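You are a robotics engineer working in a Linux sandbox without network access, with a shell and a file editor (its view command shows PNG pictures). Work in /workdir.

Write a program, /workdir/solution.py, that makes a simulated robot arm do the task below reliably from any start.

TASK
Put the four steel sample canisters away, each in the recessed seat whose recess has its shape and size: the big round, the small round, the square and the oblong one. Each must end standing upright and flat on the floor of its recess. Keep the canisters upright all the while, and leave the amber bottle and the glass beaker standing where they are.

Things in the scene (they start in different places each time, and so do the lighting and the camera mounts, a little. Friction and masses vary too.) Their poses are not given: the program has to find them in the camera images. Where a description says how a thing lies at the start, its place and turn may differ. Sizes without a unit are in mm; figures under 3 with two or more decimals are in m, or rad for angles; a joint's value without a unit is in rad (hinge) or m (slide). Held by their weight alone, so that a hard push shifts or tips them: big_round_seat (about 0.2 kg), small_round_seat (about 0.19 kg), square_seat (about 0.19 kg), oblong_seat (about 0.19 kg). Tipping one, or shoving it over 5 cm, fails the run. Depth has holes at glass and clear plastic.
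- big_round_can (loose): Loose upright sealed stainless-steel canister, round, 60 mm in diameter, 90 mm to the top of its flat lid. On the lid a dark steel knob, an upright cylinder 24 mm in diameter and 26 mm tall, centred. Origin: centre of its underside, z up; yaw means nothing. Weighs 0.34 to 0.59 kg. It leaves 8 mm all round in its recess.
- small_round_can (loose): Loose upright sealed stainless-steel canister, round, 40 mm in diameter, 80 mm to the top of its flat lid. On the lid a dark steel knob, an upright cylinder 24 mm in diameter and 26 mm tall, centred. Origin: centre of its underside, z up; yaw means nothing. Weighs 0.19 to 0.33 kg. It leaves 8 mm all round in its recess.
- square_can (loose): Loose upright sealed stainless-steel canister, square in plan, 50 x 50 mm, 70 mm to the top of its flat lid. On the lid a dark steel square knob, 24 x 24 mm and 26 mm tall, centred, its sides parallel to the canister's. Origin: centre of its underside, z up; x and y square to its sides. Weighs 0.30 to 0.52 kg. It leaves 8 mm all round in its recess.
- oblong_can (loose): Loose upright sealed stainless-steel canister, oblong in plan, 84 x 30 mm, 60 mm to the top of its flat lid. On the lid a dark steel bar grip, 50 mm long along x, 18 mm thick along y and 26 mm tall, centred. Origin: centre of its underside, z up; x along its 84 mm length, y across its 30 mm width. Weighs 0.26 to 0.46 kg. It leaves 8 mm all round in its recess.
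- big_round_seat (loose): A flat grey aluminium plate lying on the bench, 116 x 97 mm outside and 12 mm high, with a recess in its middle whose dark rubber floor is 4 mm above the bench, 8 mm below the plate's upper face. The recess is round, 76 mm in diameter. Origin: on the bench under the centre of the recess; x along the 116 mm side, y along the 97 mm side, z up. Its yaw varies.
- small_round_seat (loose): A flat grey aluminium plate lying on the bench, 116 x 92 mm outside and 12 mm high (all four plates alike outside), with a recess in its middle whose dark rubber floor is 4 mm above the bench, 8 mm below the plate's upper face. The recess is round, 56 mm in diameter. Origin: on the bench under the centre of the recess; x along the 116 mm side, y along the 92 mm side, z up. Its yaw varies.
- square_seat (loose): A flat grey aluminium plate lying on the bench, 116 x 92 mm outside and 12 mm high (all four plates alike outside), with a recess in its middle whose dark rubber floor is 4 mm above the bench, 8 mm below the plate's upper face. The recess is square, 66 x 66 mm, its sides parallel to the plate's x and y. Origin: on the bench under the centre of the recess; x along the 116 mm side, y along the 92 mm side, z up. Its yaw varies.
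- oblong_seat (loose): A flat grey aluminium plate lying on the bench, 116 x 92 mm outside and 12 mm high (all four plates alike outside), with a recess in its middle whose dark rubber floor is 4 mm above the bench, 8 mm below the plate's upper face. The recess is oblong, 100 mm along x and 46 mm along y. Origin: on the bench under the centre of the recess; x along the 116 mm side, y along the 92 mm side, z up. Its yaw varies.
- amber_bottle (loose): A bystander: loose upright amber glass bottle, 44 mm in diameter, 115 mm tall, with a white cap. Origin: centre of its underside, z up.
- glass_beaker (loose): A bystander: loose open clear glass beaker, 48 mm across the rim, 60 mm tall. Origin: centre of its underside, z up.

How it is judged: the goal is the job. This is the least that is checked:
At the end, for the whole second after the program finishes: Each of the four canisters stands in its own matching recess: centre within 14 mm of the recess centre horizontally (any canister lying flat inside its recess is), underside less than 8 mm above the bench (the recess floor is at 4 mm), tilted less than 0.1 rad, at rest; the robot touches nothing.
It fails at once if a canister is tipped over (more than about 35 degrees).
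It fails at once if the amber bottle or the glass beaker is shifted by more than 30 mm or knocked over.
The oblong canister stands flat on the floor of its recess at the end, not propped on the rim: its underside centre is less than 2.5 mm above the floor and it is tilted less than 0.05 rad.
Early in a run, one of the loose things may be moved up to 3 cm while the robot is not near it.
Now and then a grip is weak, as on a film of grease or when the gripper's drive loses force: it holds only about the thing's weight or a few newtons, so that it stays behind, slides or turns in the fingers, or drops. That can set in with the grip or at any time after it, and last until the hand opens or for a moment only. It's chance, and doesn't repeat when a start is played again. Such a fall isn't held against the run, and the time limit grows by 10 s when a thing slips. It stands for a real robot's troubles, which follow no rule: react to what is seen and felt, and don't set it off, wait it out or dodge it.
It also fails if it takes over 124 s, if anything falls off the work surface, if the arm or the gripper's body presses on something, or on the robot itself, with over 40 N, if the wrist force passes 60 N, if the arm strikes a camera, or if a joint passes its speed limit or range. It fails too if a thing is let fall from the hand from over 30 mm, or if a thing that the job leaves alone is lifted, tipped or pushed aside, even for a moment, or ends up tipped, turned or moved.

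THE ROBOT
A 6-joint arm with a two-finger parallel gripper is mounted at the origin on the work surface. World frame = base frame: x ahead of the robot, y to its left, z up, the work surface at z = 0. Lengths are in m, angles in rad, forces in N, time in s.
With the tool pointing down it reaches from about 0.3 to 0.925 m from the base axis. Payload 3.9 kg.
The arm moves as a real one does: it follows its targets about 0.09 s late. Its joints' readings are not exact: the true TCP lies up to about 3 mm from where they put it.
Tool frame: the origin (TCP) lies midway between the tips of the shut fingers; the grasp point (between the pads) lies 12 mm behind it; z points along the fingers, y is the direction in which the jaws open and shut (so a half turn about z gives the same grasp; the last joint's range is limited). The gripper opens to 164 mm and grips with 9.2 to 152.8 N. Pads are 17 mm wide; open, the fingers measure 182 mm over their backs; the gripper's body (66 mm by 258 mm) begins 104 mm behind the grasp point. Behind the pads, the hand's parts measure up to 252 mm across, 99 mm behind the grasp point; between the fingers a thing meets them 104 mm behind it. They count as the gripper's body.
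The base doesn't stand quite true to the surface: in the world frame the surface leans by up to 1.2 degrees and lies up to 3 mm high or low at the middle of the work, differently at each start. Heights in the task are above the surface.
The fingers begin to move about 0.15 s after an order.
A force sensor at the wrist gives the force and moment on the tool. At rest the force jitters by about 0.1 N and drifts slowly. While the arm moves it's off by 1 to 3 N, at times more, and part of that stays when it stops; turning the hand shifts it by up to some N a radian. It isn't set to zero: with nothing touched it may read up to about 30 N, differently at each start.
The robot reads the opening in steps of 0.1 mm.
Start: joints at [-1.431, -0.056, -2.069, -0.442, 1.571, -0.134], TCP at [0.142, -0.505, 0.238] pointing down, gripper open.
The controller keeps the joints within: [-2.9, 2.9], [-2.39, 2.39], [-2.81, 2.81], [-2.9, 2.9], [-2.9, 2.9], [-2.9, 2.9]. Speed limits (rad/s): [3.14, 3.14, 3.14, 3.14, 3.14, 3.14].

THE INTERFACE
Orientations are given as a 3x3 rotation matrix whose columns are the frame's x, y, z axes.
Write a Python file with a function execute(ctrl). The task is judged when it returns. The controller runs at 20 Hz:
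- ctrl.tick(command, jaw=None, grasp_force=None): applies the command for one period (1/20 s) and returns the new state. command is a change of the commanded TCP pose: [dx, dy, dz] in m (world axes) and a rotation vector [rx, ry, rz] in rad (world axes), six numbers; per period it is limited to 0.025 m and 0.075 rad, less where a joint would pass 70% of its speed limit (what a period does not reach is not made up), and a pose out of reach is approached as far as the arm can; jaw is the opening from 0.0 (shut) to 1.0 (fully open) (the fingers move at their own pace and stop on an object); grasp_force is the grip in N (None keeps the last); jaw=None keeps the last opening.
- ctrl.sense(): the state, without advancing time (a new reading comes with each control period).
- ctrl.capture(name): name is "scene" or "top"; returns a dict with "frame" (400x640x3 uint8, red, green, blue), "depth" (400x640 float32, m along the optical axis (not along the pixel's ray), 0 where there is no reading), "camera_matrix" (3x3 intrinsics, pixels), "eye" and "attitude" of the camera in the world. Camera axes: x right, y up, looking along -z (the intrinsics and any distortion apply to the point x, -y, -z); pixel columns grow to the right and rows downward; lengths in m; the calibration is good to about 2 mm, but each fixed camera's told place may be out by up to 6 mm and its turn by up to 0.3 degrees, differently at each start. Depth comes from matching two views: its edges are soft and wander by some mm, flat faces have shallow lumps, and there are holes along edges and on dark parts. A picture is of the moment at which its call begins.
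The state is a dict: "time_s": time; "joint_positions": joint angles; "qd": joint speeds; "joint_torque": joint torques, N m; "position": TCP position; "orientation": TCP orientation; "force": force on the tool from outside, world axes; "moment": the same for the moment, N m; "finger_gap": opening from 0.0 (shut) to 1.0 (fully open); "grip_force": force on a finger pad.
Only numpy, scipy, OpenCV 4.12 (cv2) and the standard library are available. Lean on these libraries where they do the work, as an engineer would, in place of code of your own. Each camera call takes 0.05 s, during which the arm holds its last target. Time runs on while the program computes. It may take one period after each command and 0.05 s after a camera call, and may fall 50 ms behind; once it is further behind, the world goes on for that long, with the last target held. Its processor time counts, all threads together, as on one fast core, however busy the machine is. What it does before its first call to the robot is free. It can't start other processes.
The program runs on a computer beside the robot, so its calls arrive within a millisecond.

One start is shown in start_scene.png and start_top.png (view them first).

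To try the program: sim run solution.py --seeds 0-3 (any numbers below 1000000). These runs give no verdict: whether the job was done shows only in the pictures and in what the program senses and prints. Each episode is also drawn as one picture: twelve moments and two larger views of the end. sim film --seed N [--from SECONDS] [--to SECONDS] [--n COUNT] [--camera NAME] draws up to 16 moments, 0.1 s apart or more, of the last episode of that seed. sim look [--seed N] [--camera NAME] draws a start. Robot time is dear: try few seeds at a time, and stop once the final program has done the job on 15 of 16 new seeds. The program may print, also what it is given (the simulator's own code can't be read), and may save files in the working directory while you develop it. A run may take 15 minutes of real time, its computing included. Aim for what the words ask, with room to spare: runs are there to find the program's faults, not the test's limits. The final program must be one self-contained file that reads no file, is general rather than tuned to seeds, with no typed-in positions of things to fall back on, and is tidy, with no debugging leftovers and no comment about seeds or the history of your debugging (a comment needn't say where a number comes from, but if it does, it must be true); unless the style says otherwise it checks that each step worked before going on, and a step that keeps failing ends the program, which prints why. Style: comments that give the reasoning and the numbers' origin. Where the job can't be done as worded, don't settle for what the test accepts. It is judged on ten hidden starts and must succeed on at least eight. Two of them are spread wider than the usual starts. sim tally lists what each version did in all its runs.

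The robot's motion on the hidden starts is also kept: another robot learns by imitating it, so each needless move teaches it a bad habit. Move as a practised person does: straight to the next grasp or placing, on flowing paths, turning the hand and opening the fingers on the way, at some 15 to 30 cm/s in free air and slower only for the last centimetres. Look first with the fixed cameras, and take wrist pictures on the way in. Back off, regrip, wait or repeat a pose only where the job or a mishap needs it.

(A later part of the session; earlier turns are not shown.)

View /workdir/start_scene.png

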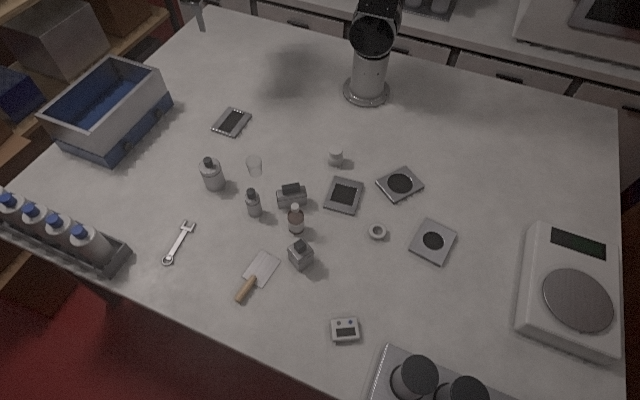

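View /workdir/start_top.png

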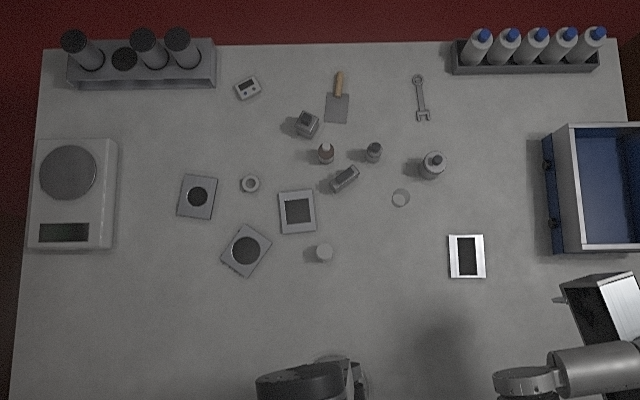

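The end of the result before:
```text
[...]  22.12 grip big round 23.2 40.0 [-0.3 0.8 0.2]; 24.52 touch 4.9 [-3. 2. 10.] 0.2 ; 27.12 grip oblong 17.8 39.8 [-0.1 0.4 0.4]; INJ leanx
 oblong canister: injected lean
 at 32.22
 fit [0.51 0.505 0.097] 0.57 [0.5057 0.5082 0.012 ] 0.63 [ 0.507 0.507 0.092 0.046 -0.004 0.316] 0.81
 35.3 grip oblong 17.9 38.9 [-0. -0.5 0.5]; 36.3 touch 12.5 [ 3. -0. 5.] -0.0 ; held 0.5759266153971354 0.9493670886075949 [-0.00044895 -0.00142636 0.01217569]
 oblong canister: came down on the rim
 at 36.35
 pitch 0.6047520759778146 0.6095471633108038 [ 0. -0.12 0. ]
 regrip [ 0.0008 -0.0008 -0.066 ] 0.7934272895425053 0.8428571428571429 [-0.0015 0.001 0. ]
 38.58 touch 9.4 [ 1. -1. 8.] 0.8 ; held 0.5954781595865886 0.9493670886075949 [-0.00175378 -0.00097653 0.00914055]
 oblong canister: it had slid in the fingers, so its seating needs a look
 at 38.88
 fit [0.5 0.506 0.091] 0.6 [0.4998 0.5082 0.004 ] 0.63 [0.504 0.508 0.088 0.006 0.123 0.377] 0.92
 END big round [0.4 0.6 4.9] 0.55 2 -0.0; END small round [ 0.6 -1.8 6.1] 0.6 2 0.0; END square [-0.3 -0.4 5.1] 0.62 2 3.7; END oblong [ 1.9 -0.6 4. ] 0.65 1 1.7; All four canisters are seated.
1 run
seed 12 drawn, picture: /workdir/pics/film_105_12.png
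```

```bash
cd /workdir; cat part1.py part2.py part3.py | grep -v '#DBG' > solution.py; grep -n 'LOG\|NOW(\|seed' solution.py; awk 'length>120' solution.py; md5sum solution.py
sim run solution.py --seeds 3000-3007 > f2.txt; grep -q 'Traceback\|Stopped' f2.txt || sim run solution.py --seeds 3008-3015 >> f2.txt; grep -v 'printed:\|drawn' f2.txt | sed 's/(forces smoothed.*limit)//'
python3 - <<'E'
import cv2,glob,numpy as np
for k,n in enumerate('abcd'):
    R=[]
    for s in range(3000+4*k,3004+4*k):
        f=glob.glob(f'pics/film_*_{s}.png')
        if not f: continue
        im=cv2.imread(f[0]);r=np.hstack([cv2.resize(im[:225,:300],(600,450),interpolation=cv2.INTER_CUBIC),im[675:,600:],im[675:,:600]])[40:400]
        r=cv2.convertScaleAbs(r,alpha=1.5);cv2.putText(r,str(s),(5,20),0,.7,(0,255,255),2);R.append(r)
    if R: cv2.imwrite(f'pics/{n}.png',np.vstack(R))
E
```

View /workdir/pics/a.png

View /workdir/pics/b.png

```text
53cb6d1cbcd3fb502e57efb71a03f8f2  solution.py
seed 3000: ran (30.96 s, 0.61 s of it while the program computed)
  peaks : {'wrist_N': 17.05, 'joint_speed': 0.37}
    All four canisters are seated.
seed 3001: ran (29.97 s, 0.62 s of it while the program computed)
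  peaks : {'wrist_N': 28.28, 'joint_speed': 0.26}
    oblong canister: the grip was failing, so it was set down to be gripped afresh
    All four canisters are seated.
seed 3002: ran (28.7 s, 0.65 s of it while the program computed)
  peaks : {'wrist_N': 23.45, 'joint_speed': 0.34}
    square canister: the grip was failing, so it was set down to be gripped afresh
    All four canisters are seated.
seed 3003: ran (29.84 s, 0.64 s of it while the program computed)
  peaks : {'wrist_N': 18.16, 'joint_speed': 0.32}
    All four canisters are seated.
seed 3004: ran (29.32 s, 0.62 s of it while the program computed)
  peaks : {'wrist_N': 23.32, 'joint_speed': 0.45}
    All four canisters are seated.
seed 3005: ran (30.67 s, 0.62 s of it while the program computed)
  peaks : {'wrist_N': 24.75, 'joint_speed': 0.34}
    big round canister: the grip was failing, so it was set down to be gripped afresh
    All four canisters are seated.
seed 3006: ran (32.96 s, 0.66 s of it while the program computed)
  peaks : {'wrist_N': 14.62, 'joint_speed': 0.43}
    All four canisters are seated.
seed 3007: ran (28.08 s, 0.78 s of it while the program computed)
  peaks : {'wrist_N': 20.41, 'joint_speed': 0.45}
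    All four canisters are seated.
8 run
seed 3008: ran (29.53 s, 0.58 s of it while the program computed)
  peaks : {'wrist_N': 18.87, 'joint_speed': 0.28}
    All four canisters are seated.
seed 3009: ran (33.79 s, 0.79 s of it while the program computed)
  peaks : {'wrist_N': 30.58, 'joint_speed': 0.47}
    small round canister: came down on the rim
    small round canister: it had slid in the fingers, so its seating needs a look
    All four canisters are seated.
seed 3010: ran (26.64 s, 0.69 s of it while the program computed)
  peaks : {'wrist_N': 13.02, 'joint_speed': 0.52}
    All four canisters are seated.
seed 3011: ran (30.68 s, 0.73 s of it while the program computed)
  peaks : {'wrist_N': 7.03, 'joint_speed': 0.37}
    All four canisters are seated.
seed 3012: ran (28.52 s, 0.62 s of it while the program computed)
  peaks : {'wrist_N': 20.71, 'joint_speed': 0.32}
    All four canisters are seated.
seed 3013: ran (30.67 s, 0.92 s of it while the program computed)
  peaks : {'wrist_N': 15.06, 'joint_speed': 0.35}
    square canister: the fingers stopped at 25.5 mm, not squarely on the knob
    square canister: it had slid in the fingers, so its seating needs a look
    All four canisters are seated.
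seed 3014: ran (26.52 s, 0.57 s of it while the program computed)
  peaks : {'wrist_N': 22.73, 'joint_speed': 0.35}
    All four canisters are seated.
seed 3015: ran (31.8 s, 0.75 s of it while the program computed)
  peaks : {'wrist_N': 22.03, 'joint_speed': 0.34}
    All four canisters are seated.
8 run
```

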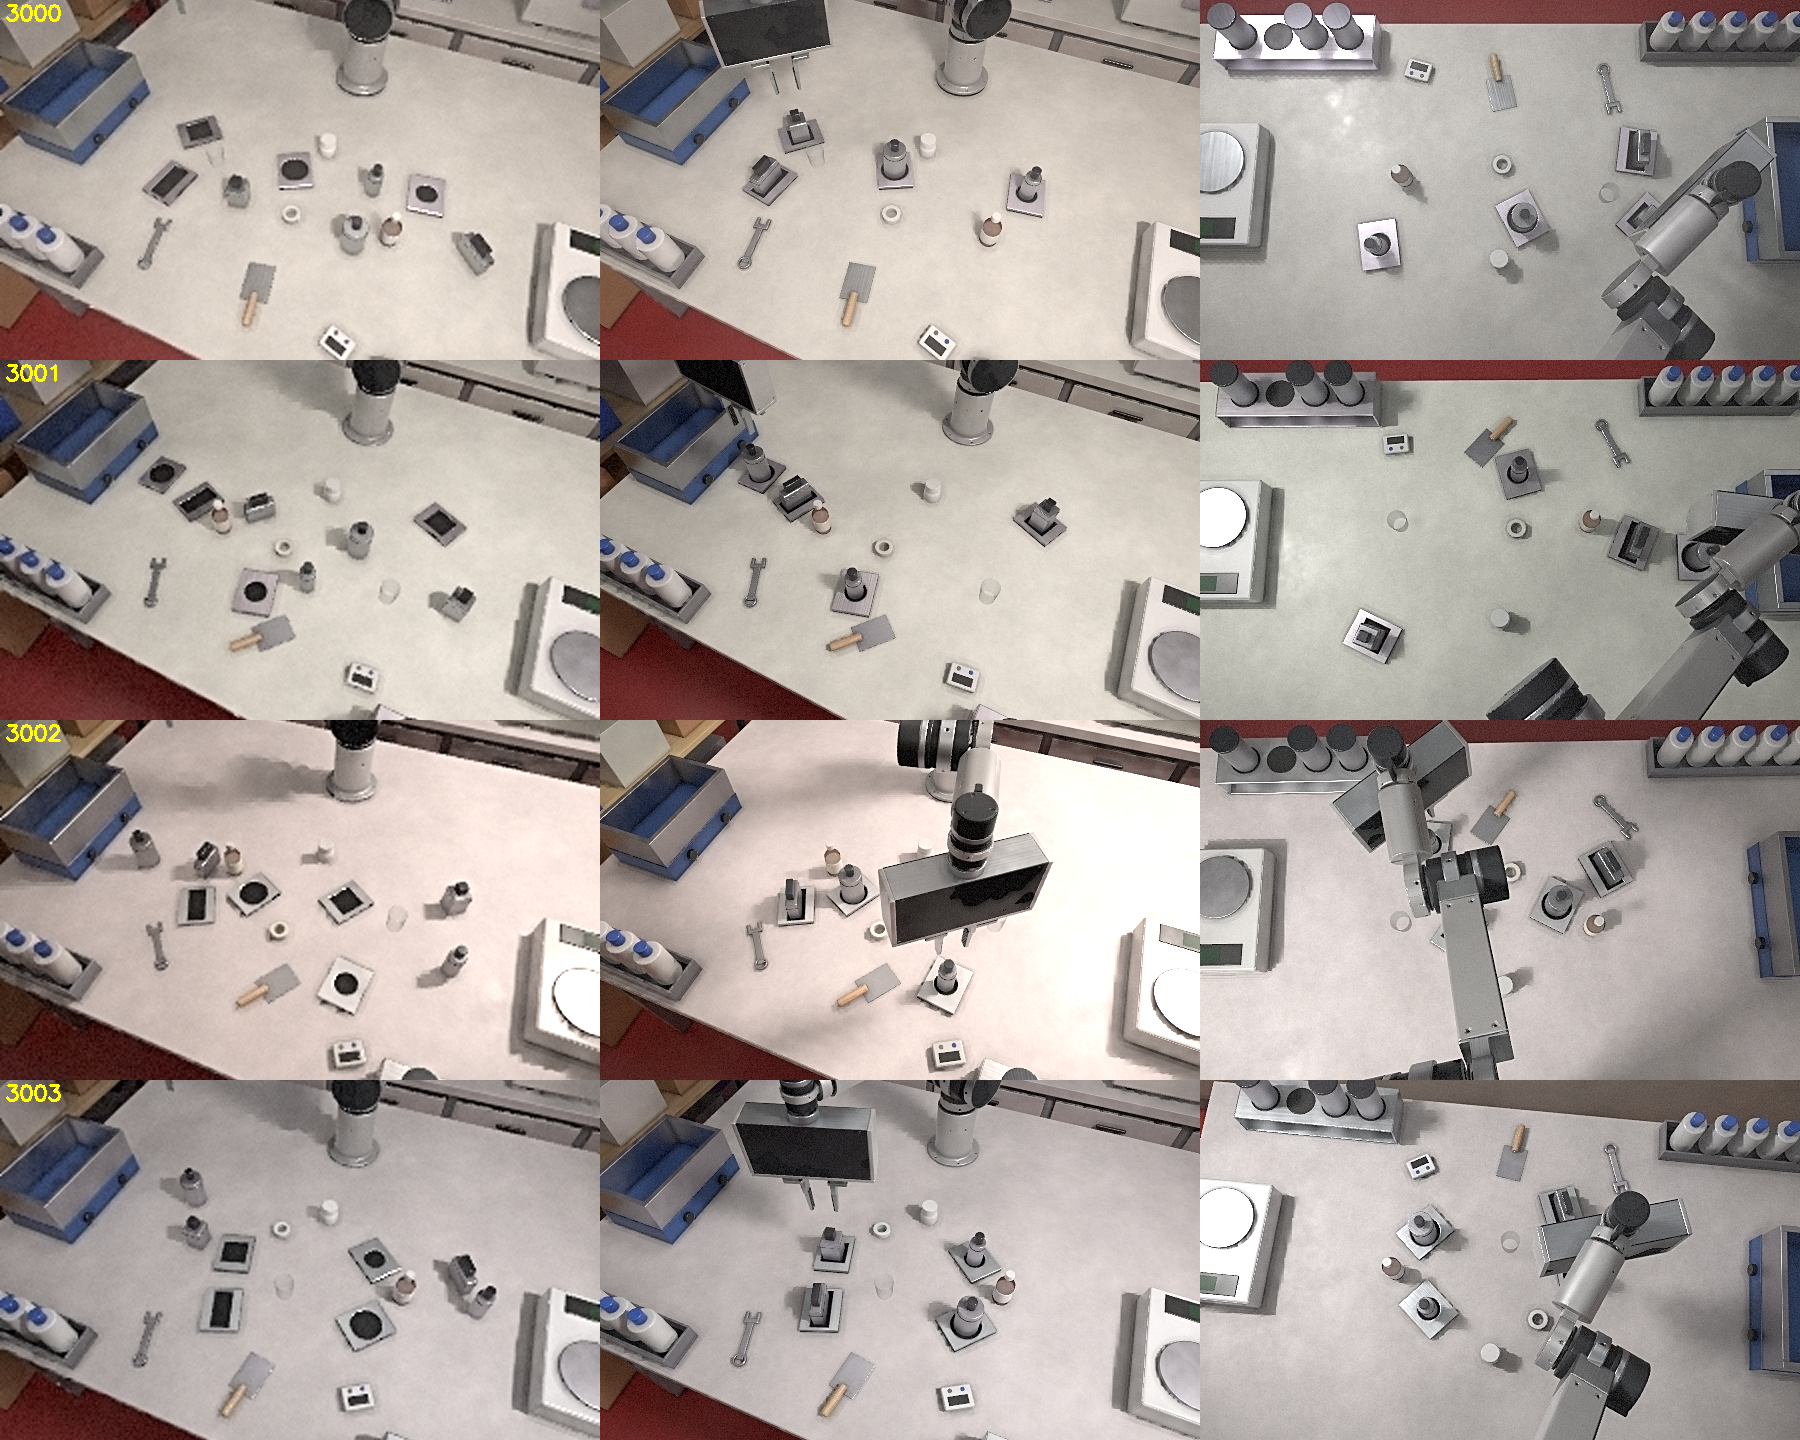

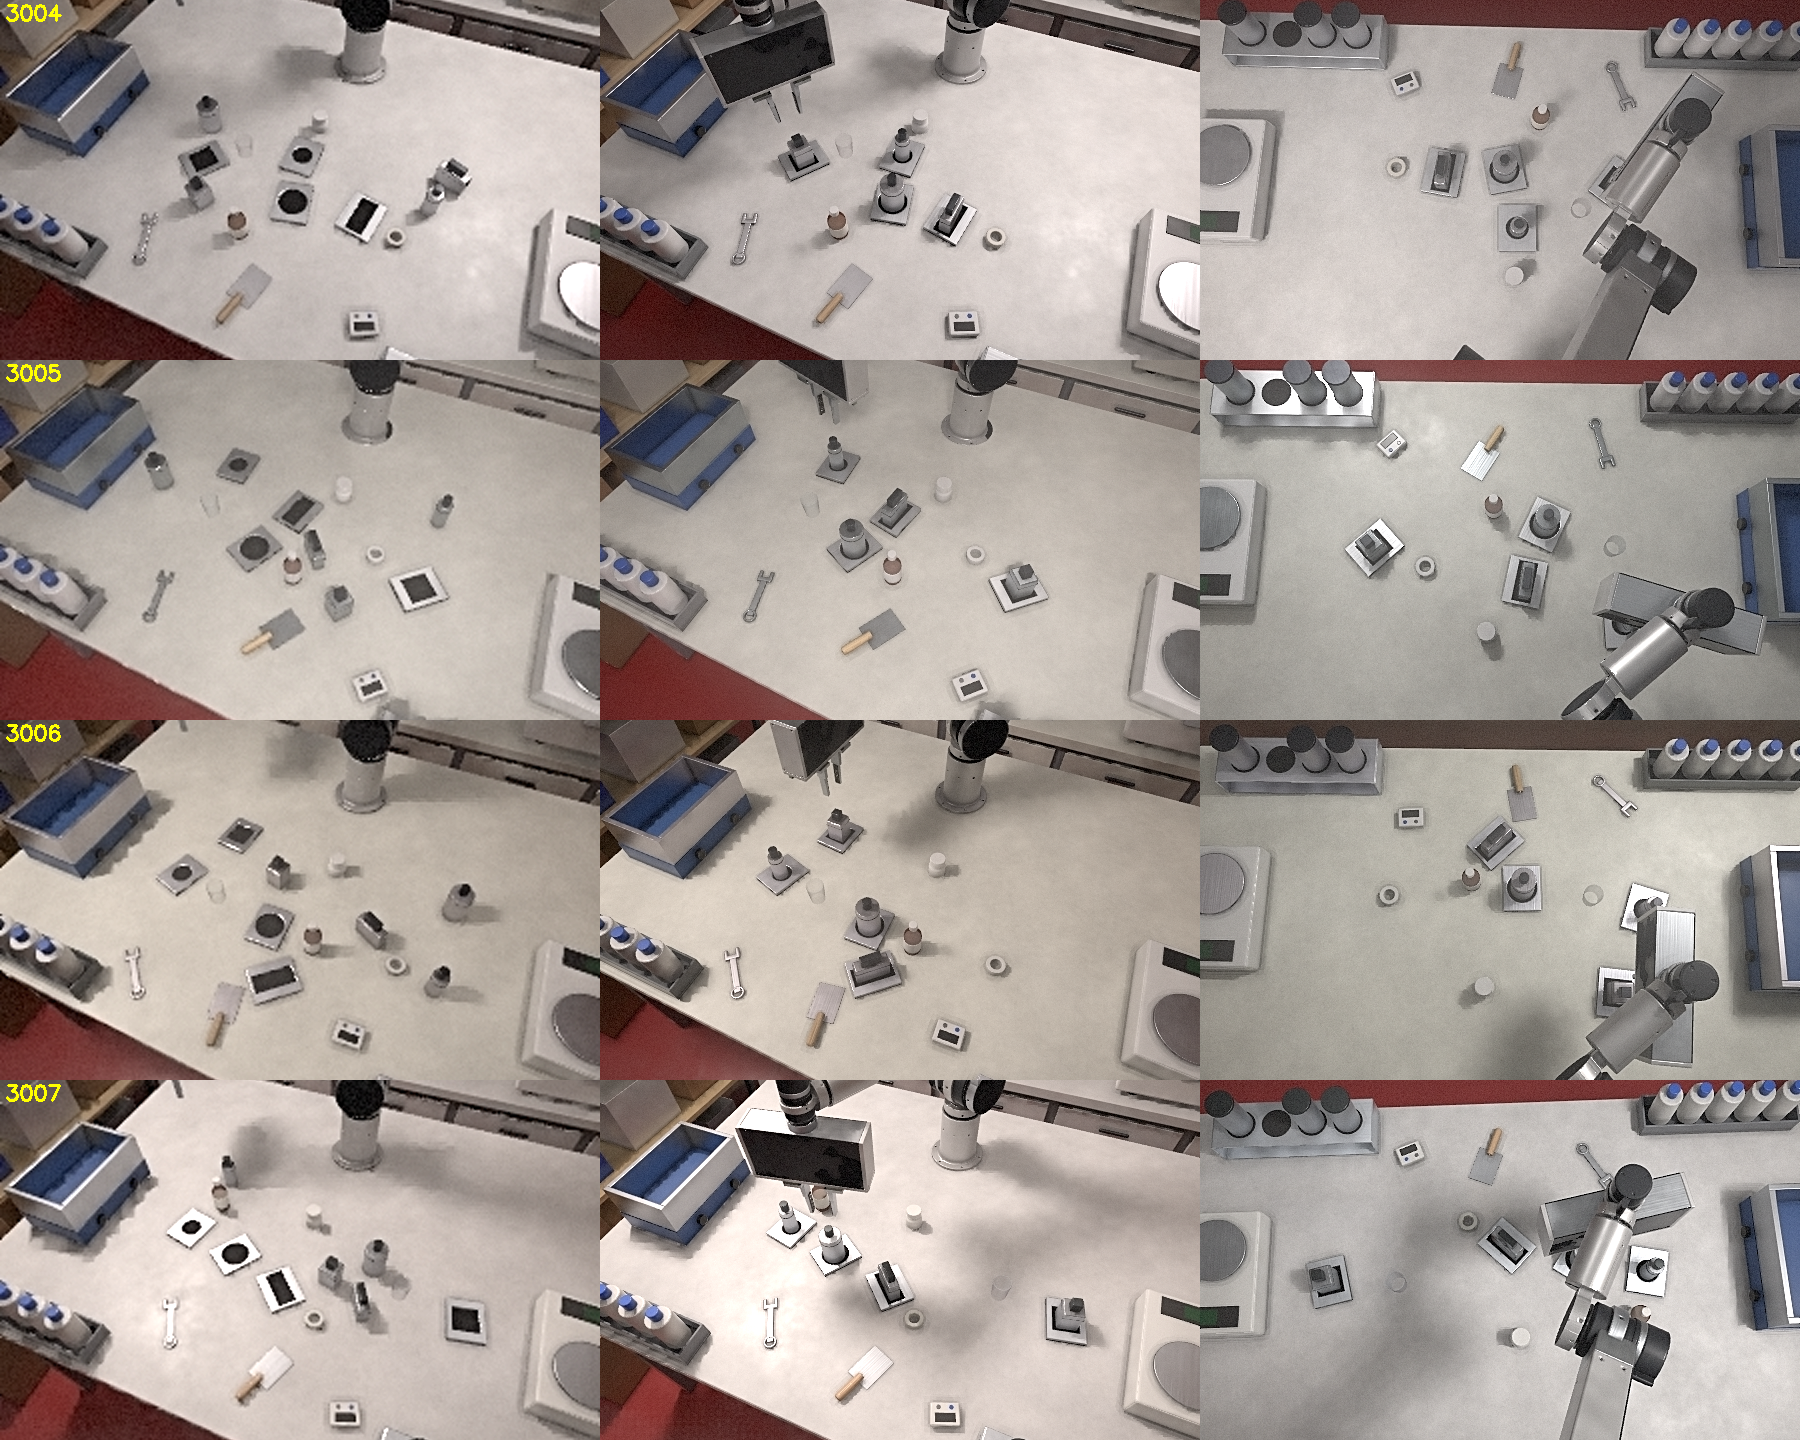

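View /workdir/pics/c.png

View /workdir/pics/d.png

```bash
cd /workdir; sim film --seed 3002 --from 17 --to 25 --n 6 --camera scene; sim tally | tail -8; md5sum solution.py
```

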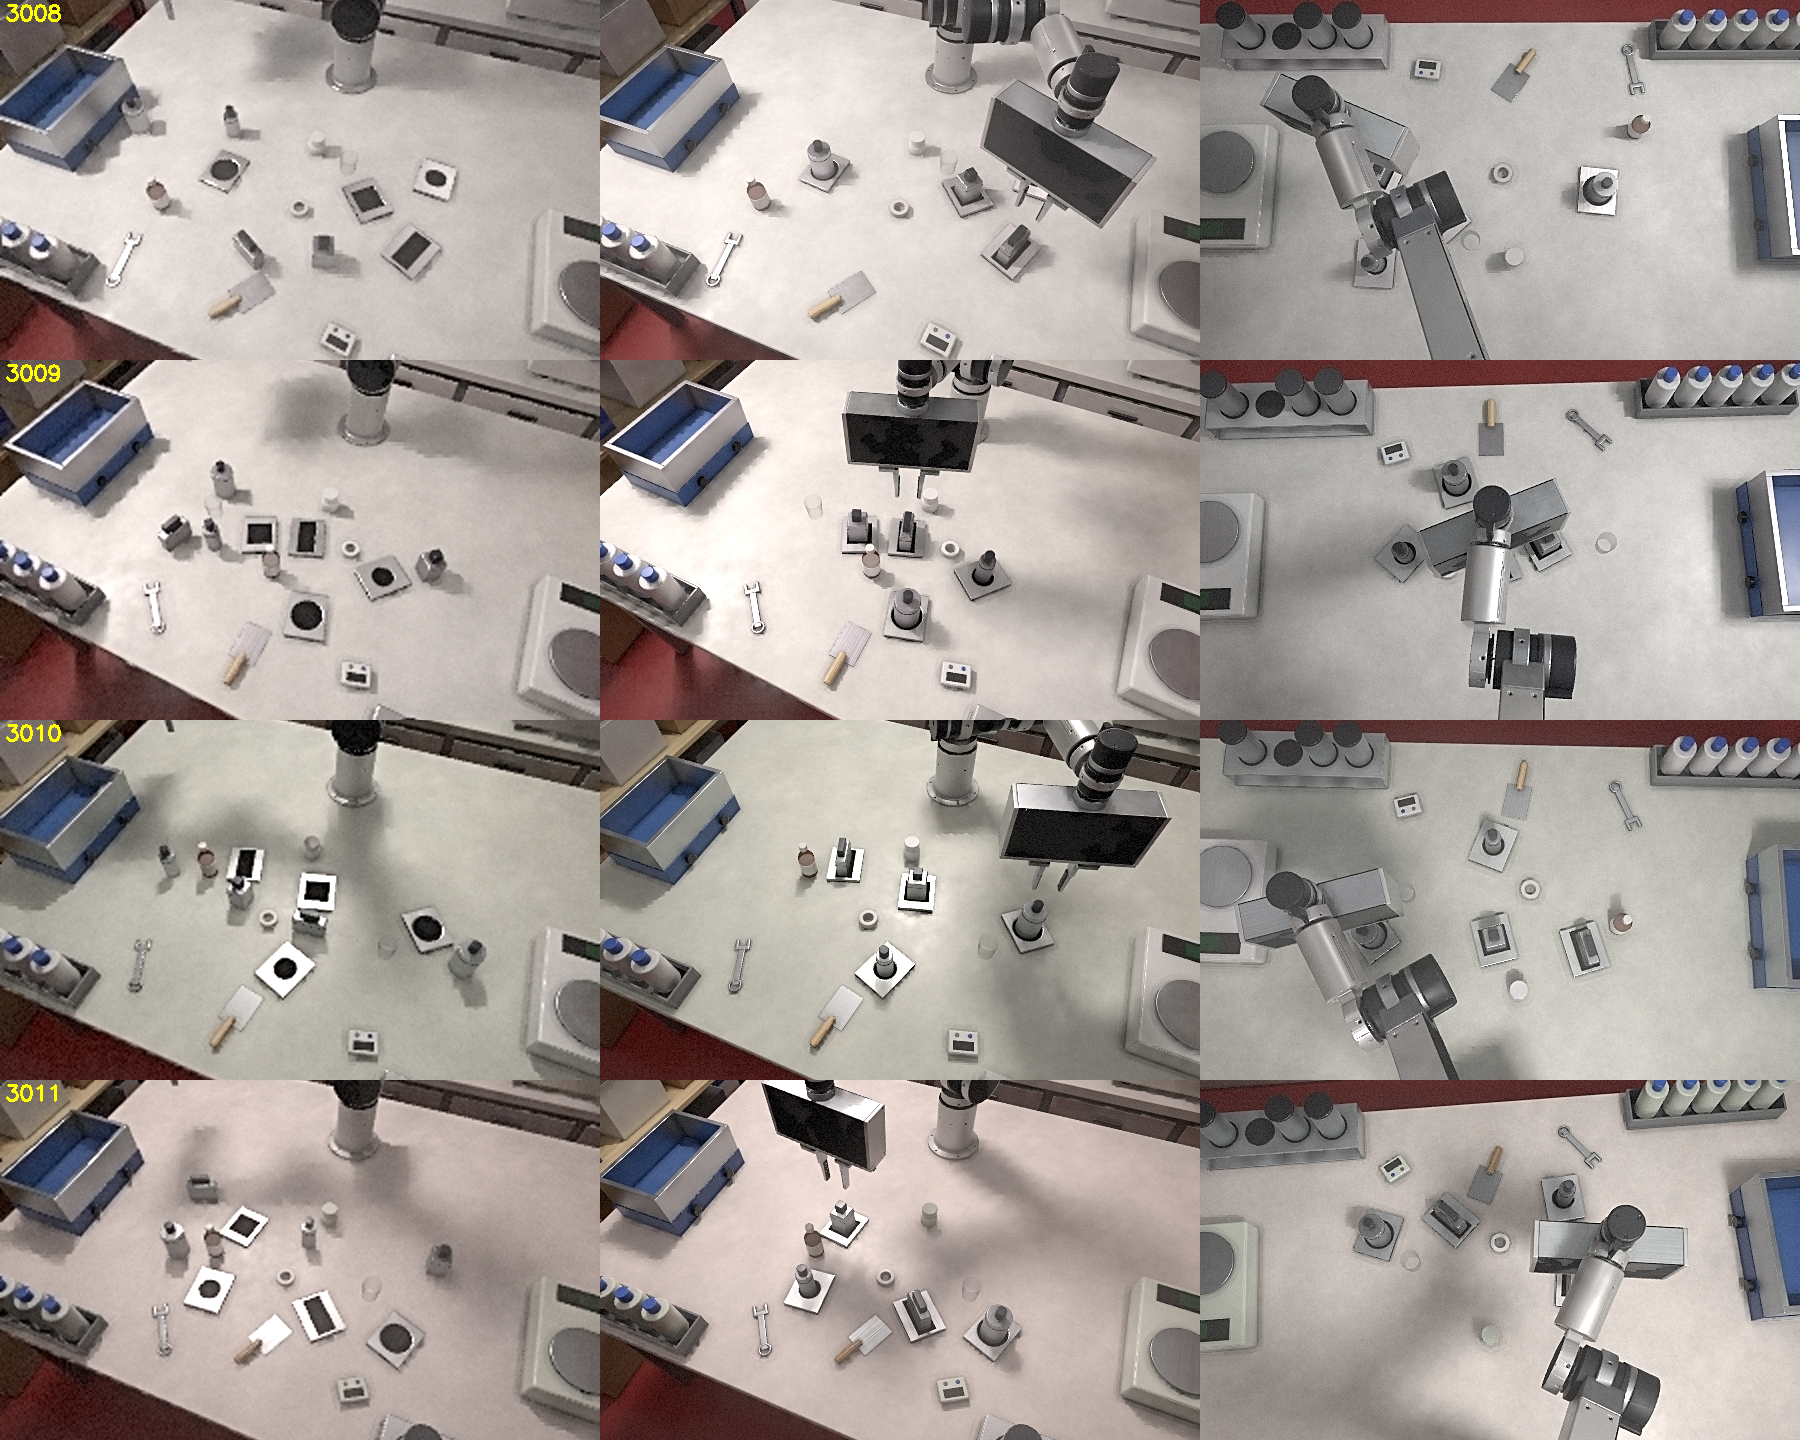

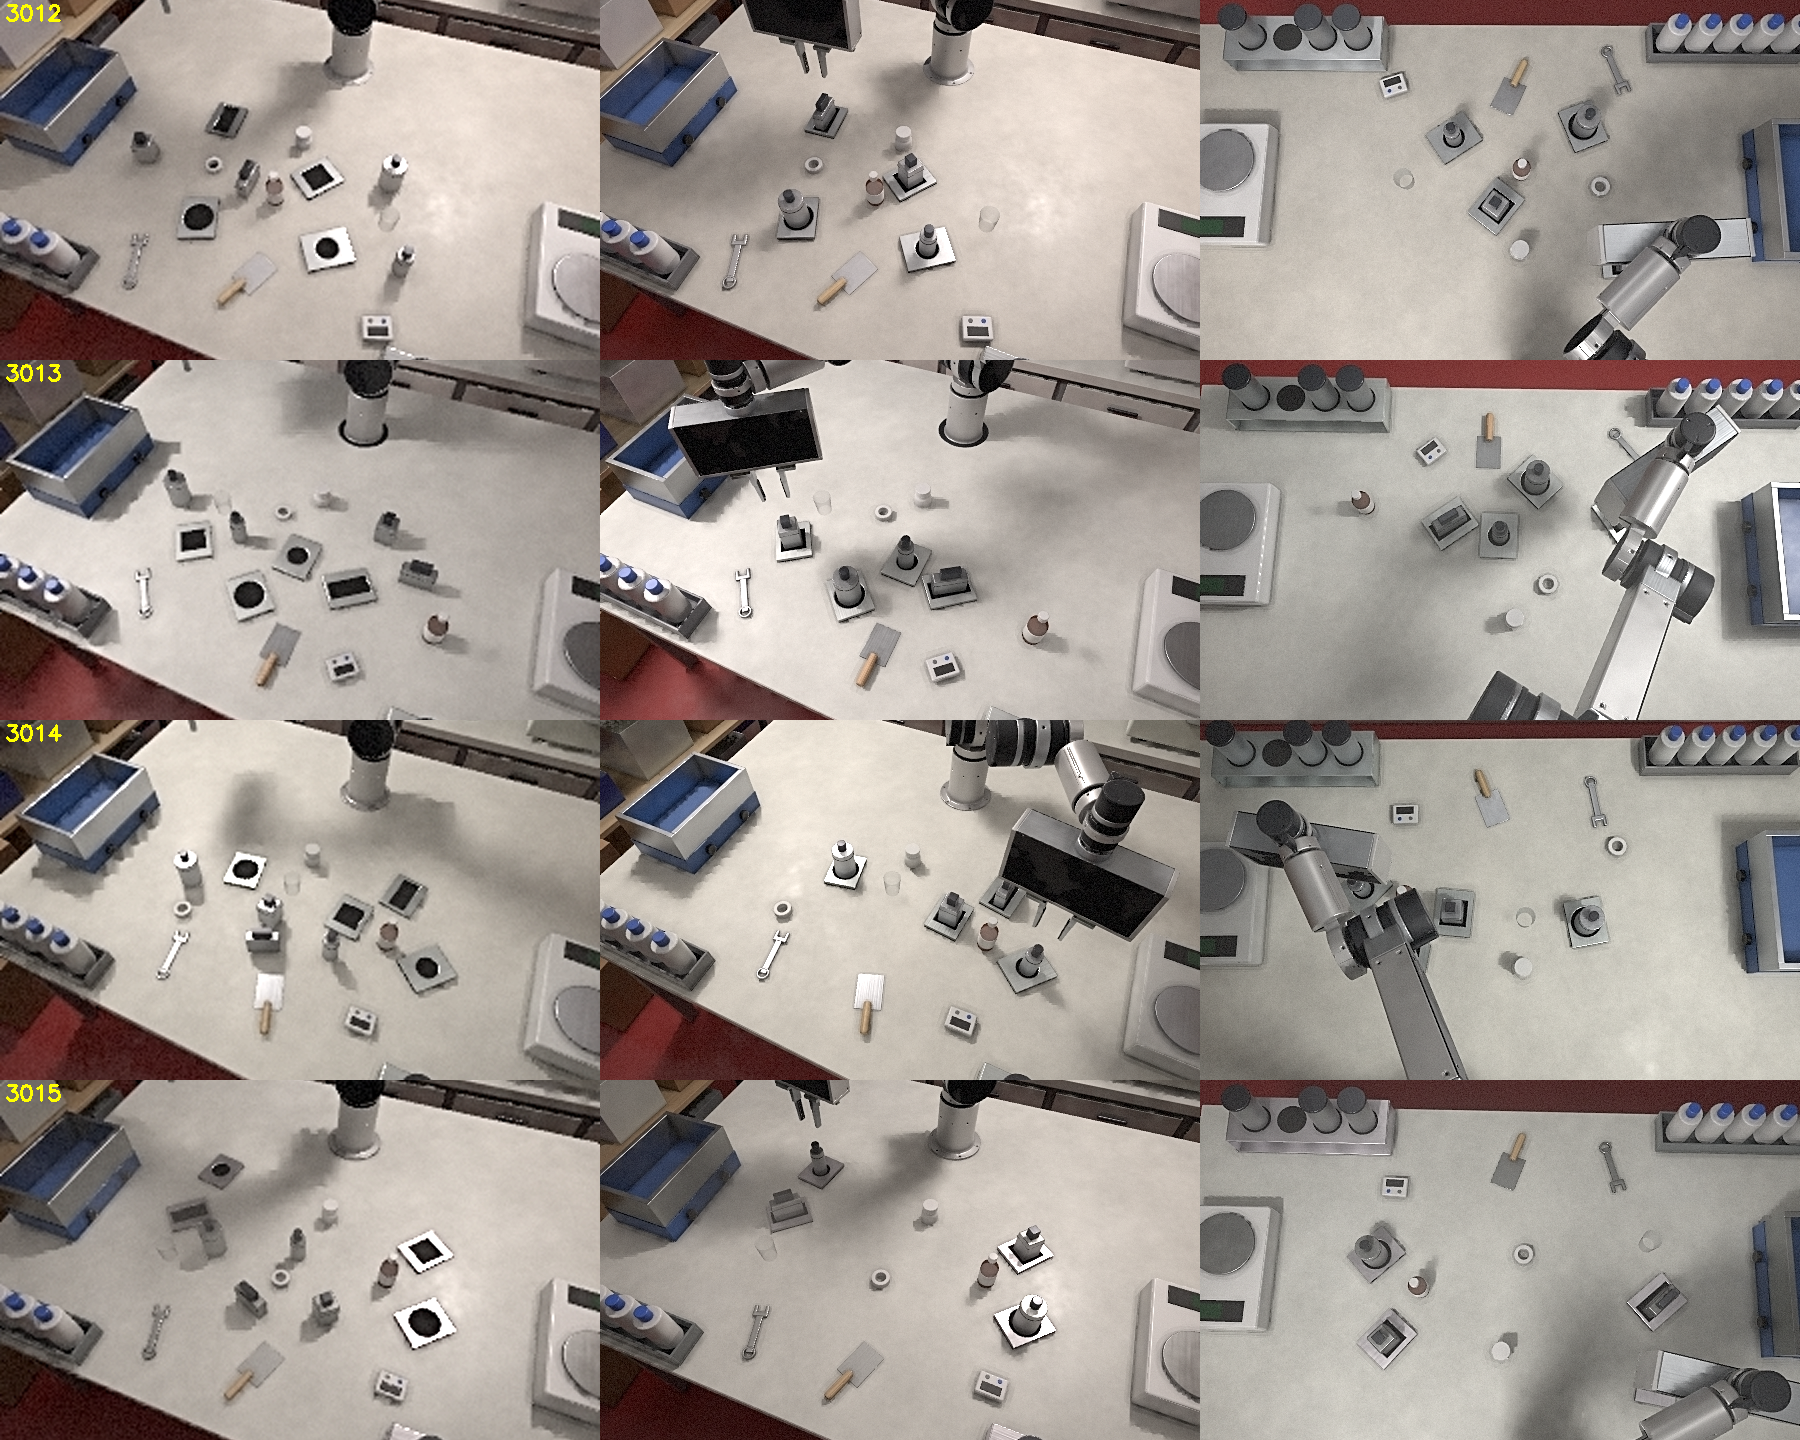

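```text
picture: /workdir/pics/part_0_3002.png
version 13, exp.py: 1 runs, on seeds 7; peak wrist force 15 N, highest fall 19 mm, largest shift of a thing to be left alone 0 mm
version 14, exp.py: 1 runs, on seeds 2; peak wrist force 9 N, highest fall 16 mm, largest shift of a thing to be left alone 0 mm
version 15, grab.py: 31 runs, on seeds 100-129,2007; peak wrist force 0 N, highest fall 0 mm, largest shift of a thing to be left alone 0 mm
version 16, dev.py: 6 runs, on seeds 104-109; peak wrist force 23 N, highest fall 0 mm, largest shift of a thing to be left alone 0 mm
version 17, solution.py: 8 runs, on seeds 2000-2007; peak wrist force 32 N, highest fall 0 mm, largest shift of a thing to be left alone 0 mm
version 18, dev.py: 3 runs, on seeds 107-108,2007; peak wrist force 18 N, highest fall 0 mm, largest shift of a thing to be left alone 0 mm
version 19, exp.py: 1 runs, on seeds 12; peak wrist force 14 N, highest fall 39 mm, largest shift of a thing to be left alone 0 mm
version 20, solution.py as it stands: 16 runs, on seeds 3000-3015; peak wrist force 31 N, highest fall 0 mm, largest shift of a thing to be left alone 0 mm
53cb6d1cbcd3fb502e57efb71a03f8f2  solution.py
```

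View /workdir/pics/part_0_3002.png

```bash
cd /workdir; sim tally | head -13 | cut -c1-190; grep -n 'open(\|pickle\|print(\|^import\|^from' solution.py
```

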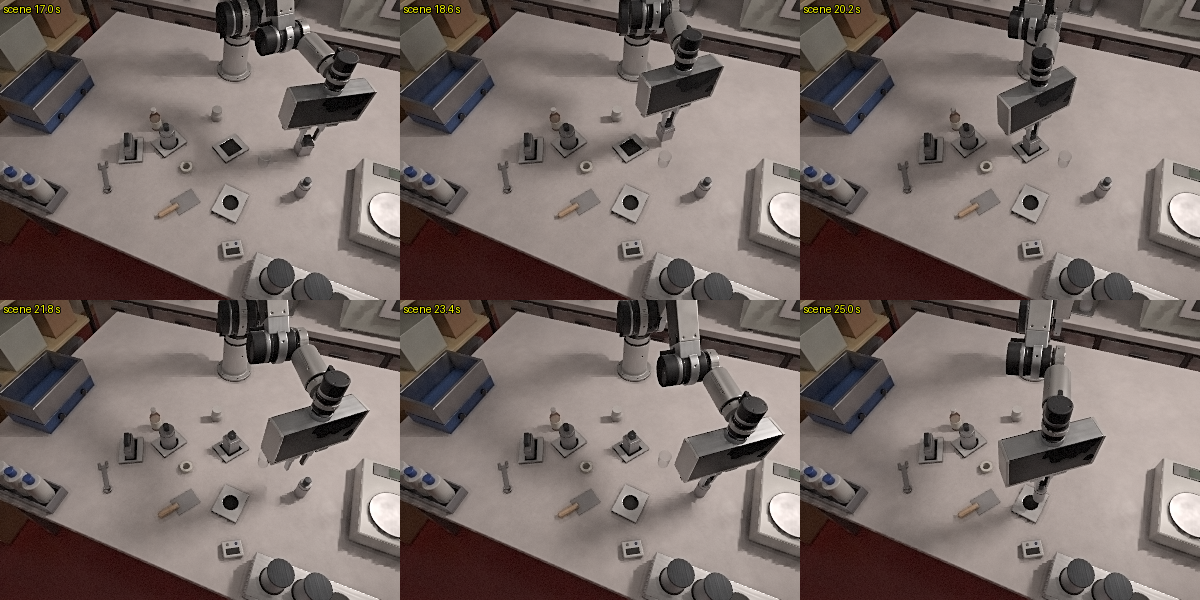

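```text
versions 1-8: 50 runs
version 9, exp.py: 1 runs, on seeds 1; peak wrist force 35 N, highest fall 0 mm, largest shift of a thing to be left alone 0 mm
version 10, exp.py: 1 runs, on seeds 7; peak wrist force 24 N, highest fall 27 mm, largest shift of a thing to be left alone 0 mm
version 11, exp.py: 1 runs, on seeds 1; peak wrist force 20 N, highest fall 9 mm, largest shift of a thing to be left alone 0 mm
version 12, exp.py: 1 runs, on seeds 7; peak wrist force 14 N, highest fall 0 mm, largest shift of a thing to be left alone 0 mm
version 13, exp.py: 1 runs, on seeds 7; peak wrist force 15 N, highest fall 19 mm, largest shift of a thing to be left alone 0 mm
version 14, exp.py: 1 runs, on seeds 2; peak wrist force 9 N, highest fall 16 mm, largest shift of a thing to be left alone 0 mm
version 15, grab.py: 31 runs, on seeds 100-129,2007; peak wrist force 0 N, highest fall 0 mm, largest shift of a thing to be left alone 0 mm
version 16, dev.py: 6 runs, on seeds 104-109; peak wrist force 23 N, highest fall 0 mm, largest shift of a thing to be left alone 0 mm
version 17, solution.py: 8 runs, on seeds 2000-2007; peak wrist force 32 N, highest fall 0 mm, largest shift of a thing to be left alone 0 mm
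version 18, dev.py: 3 runs, on seeds 107-108,2007; peak wrist force 18 N, highest fall 0 mm, largest shift of a thing to be left alone 0 mm
version 19, exp.py: 1 runs, on seeds 12; peak wrist force 14 N, highest fall 39 mm, largest shift of a thing to be left alone 0 mm
version 20, solution.py as it stands: 16 runs, on seeds 3000-3015; peak wrist force 31 N, highest fall 0 mm, largest shift of a thing to be left alone 0 mm
15:from collections import deque, namedtuple
16:from itertools import permutations, product
18:import cv2
19:import numpy as np
20:from scipy.ndimage import binary_fill_holes
21:from scipy.optimize import least_squares, linear_sum_assignment, minimize
22:from scipy.spatial import ConvexHull
23:from scipy.spatial.transform import Rotation
896:                print(f"{canister.name}: {mishap}")
1206:        print("All four canisters are seated.")
1208:        print(f"Stopped: {failure}")
```

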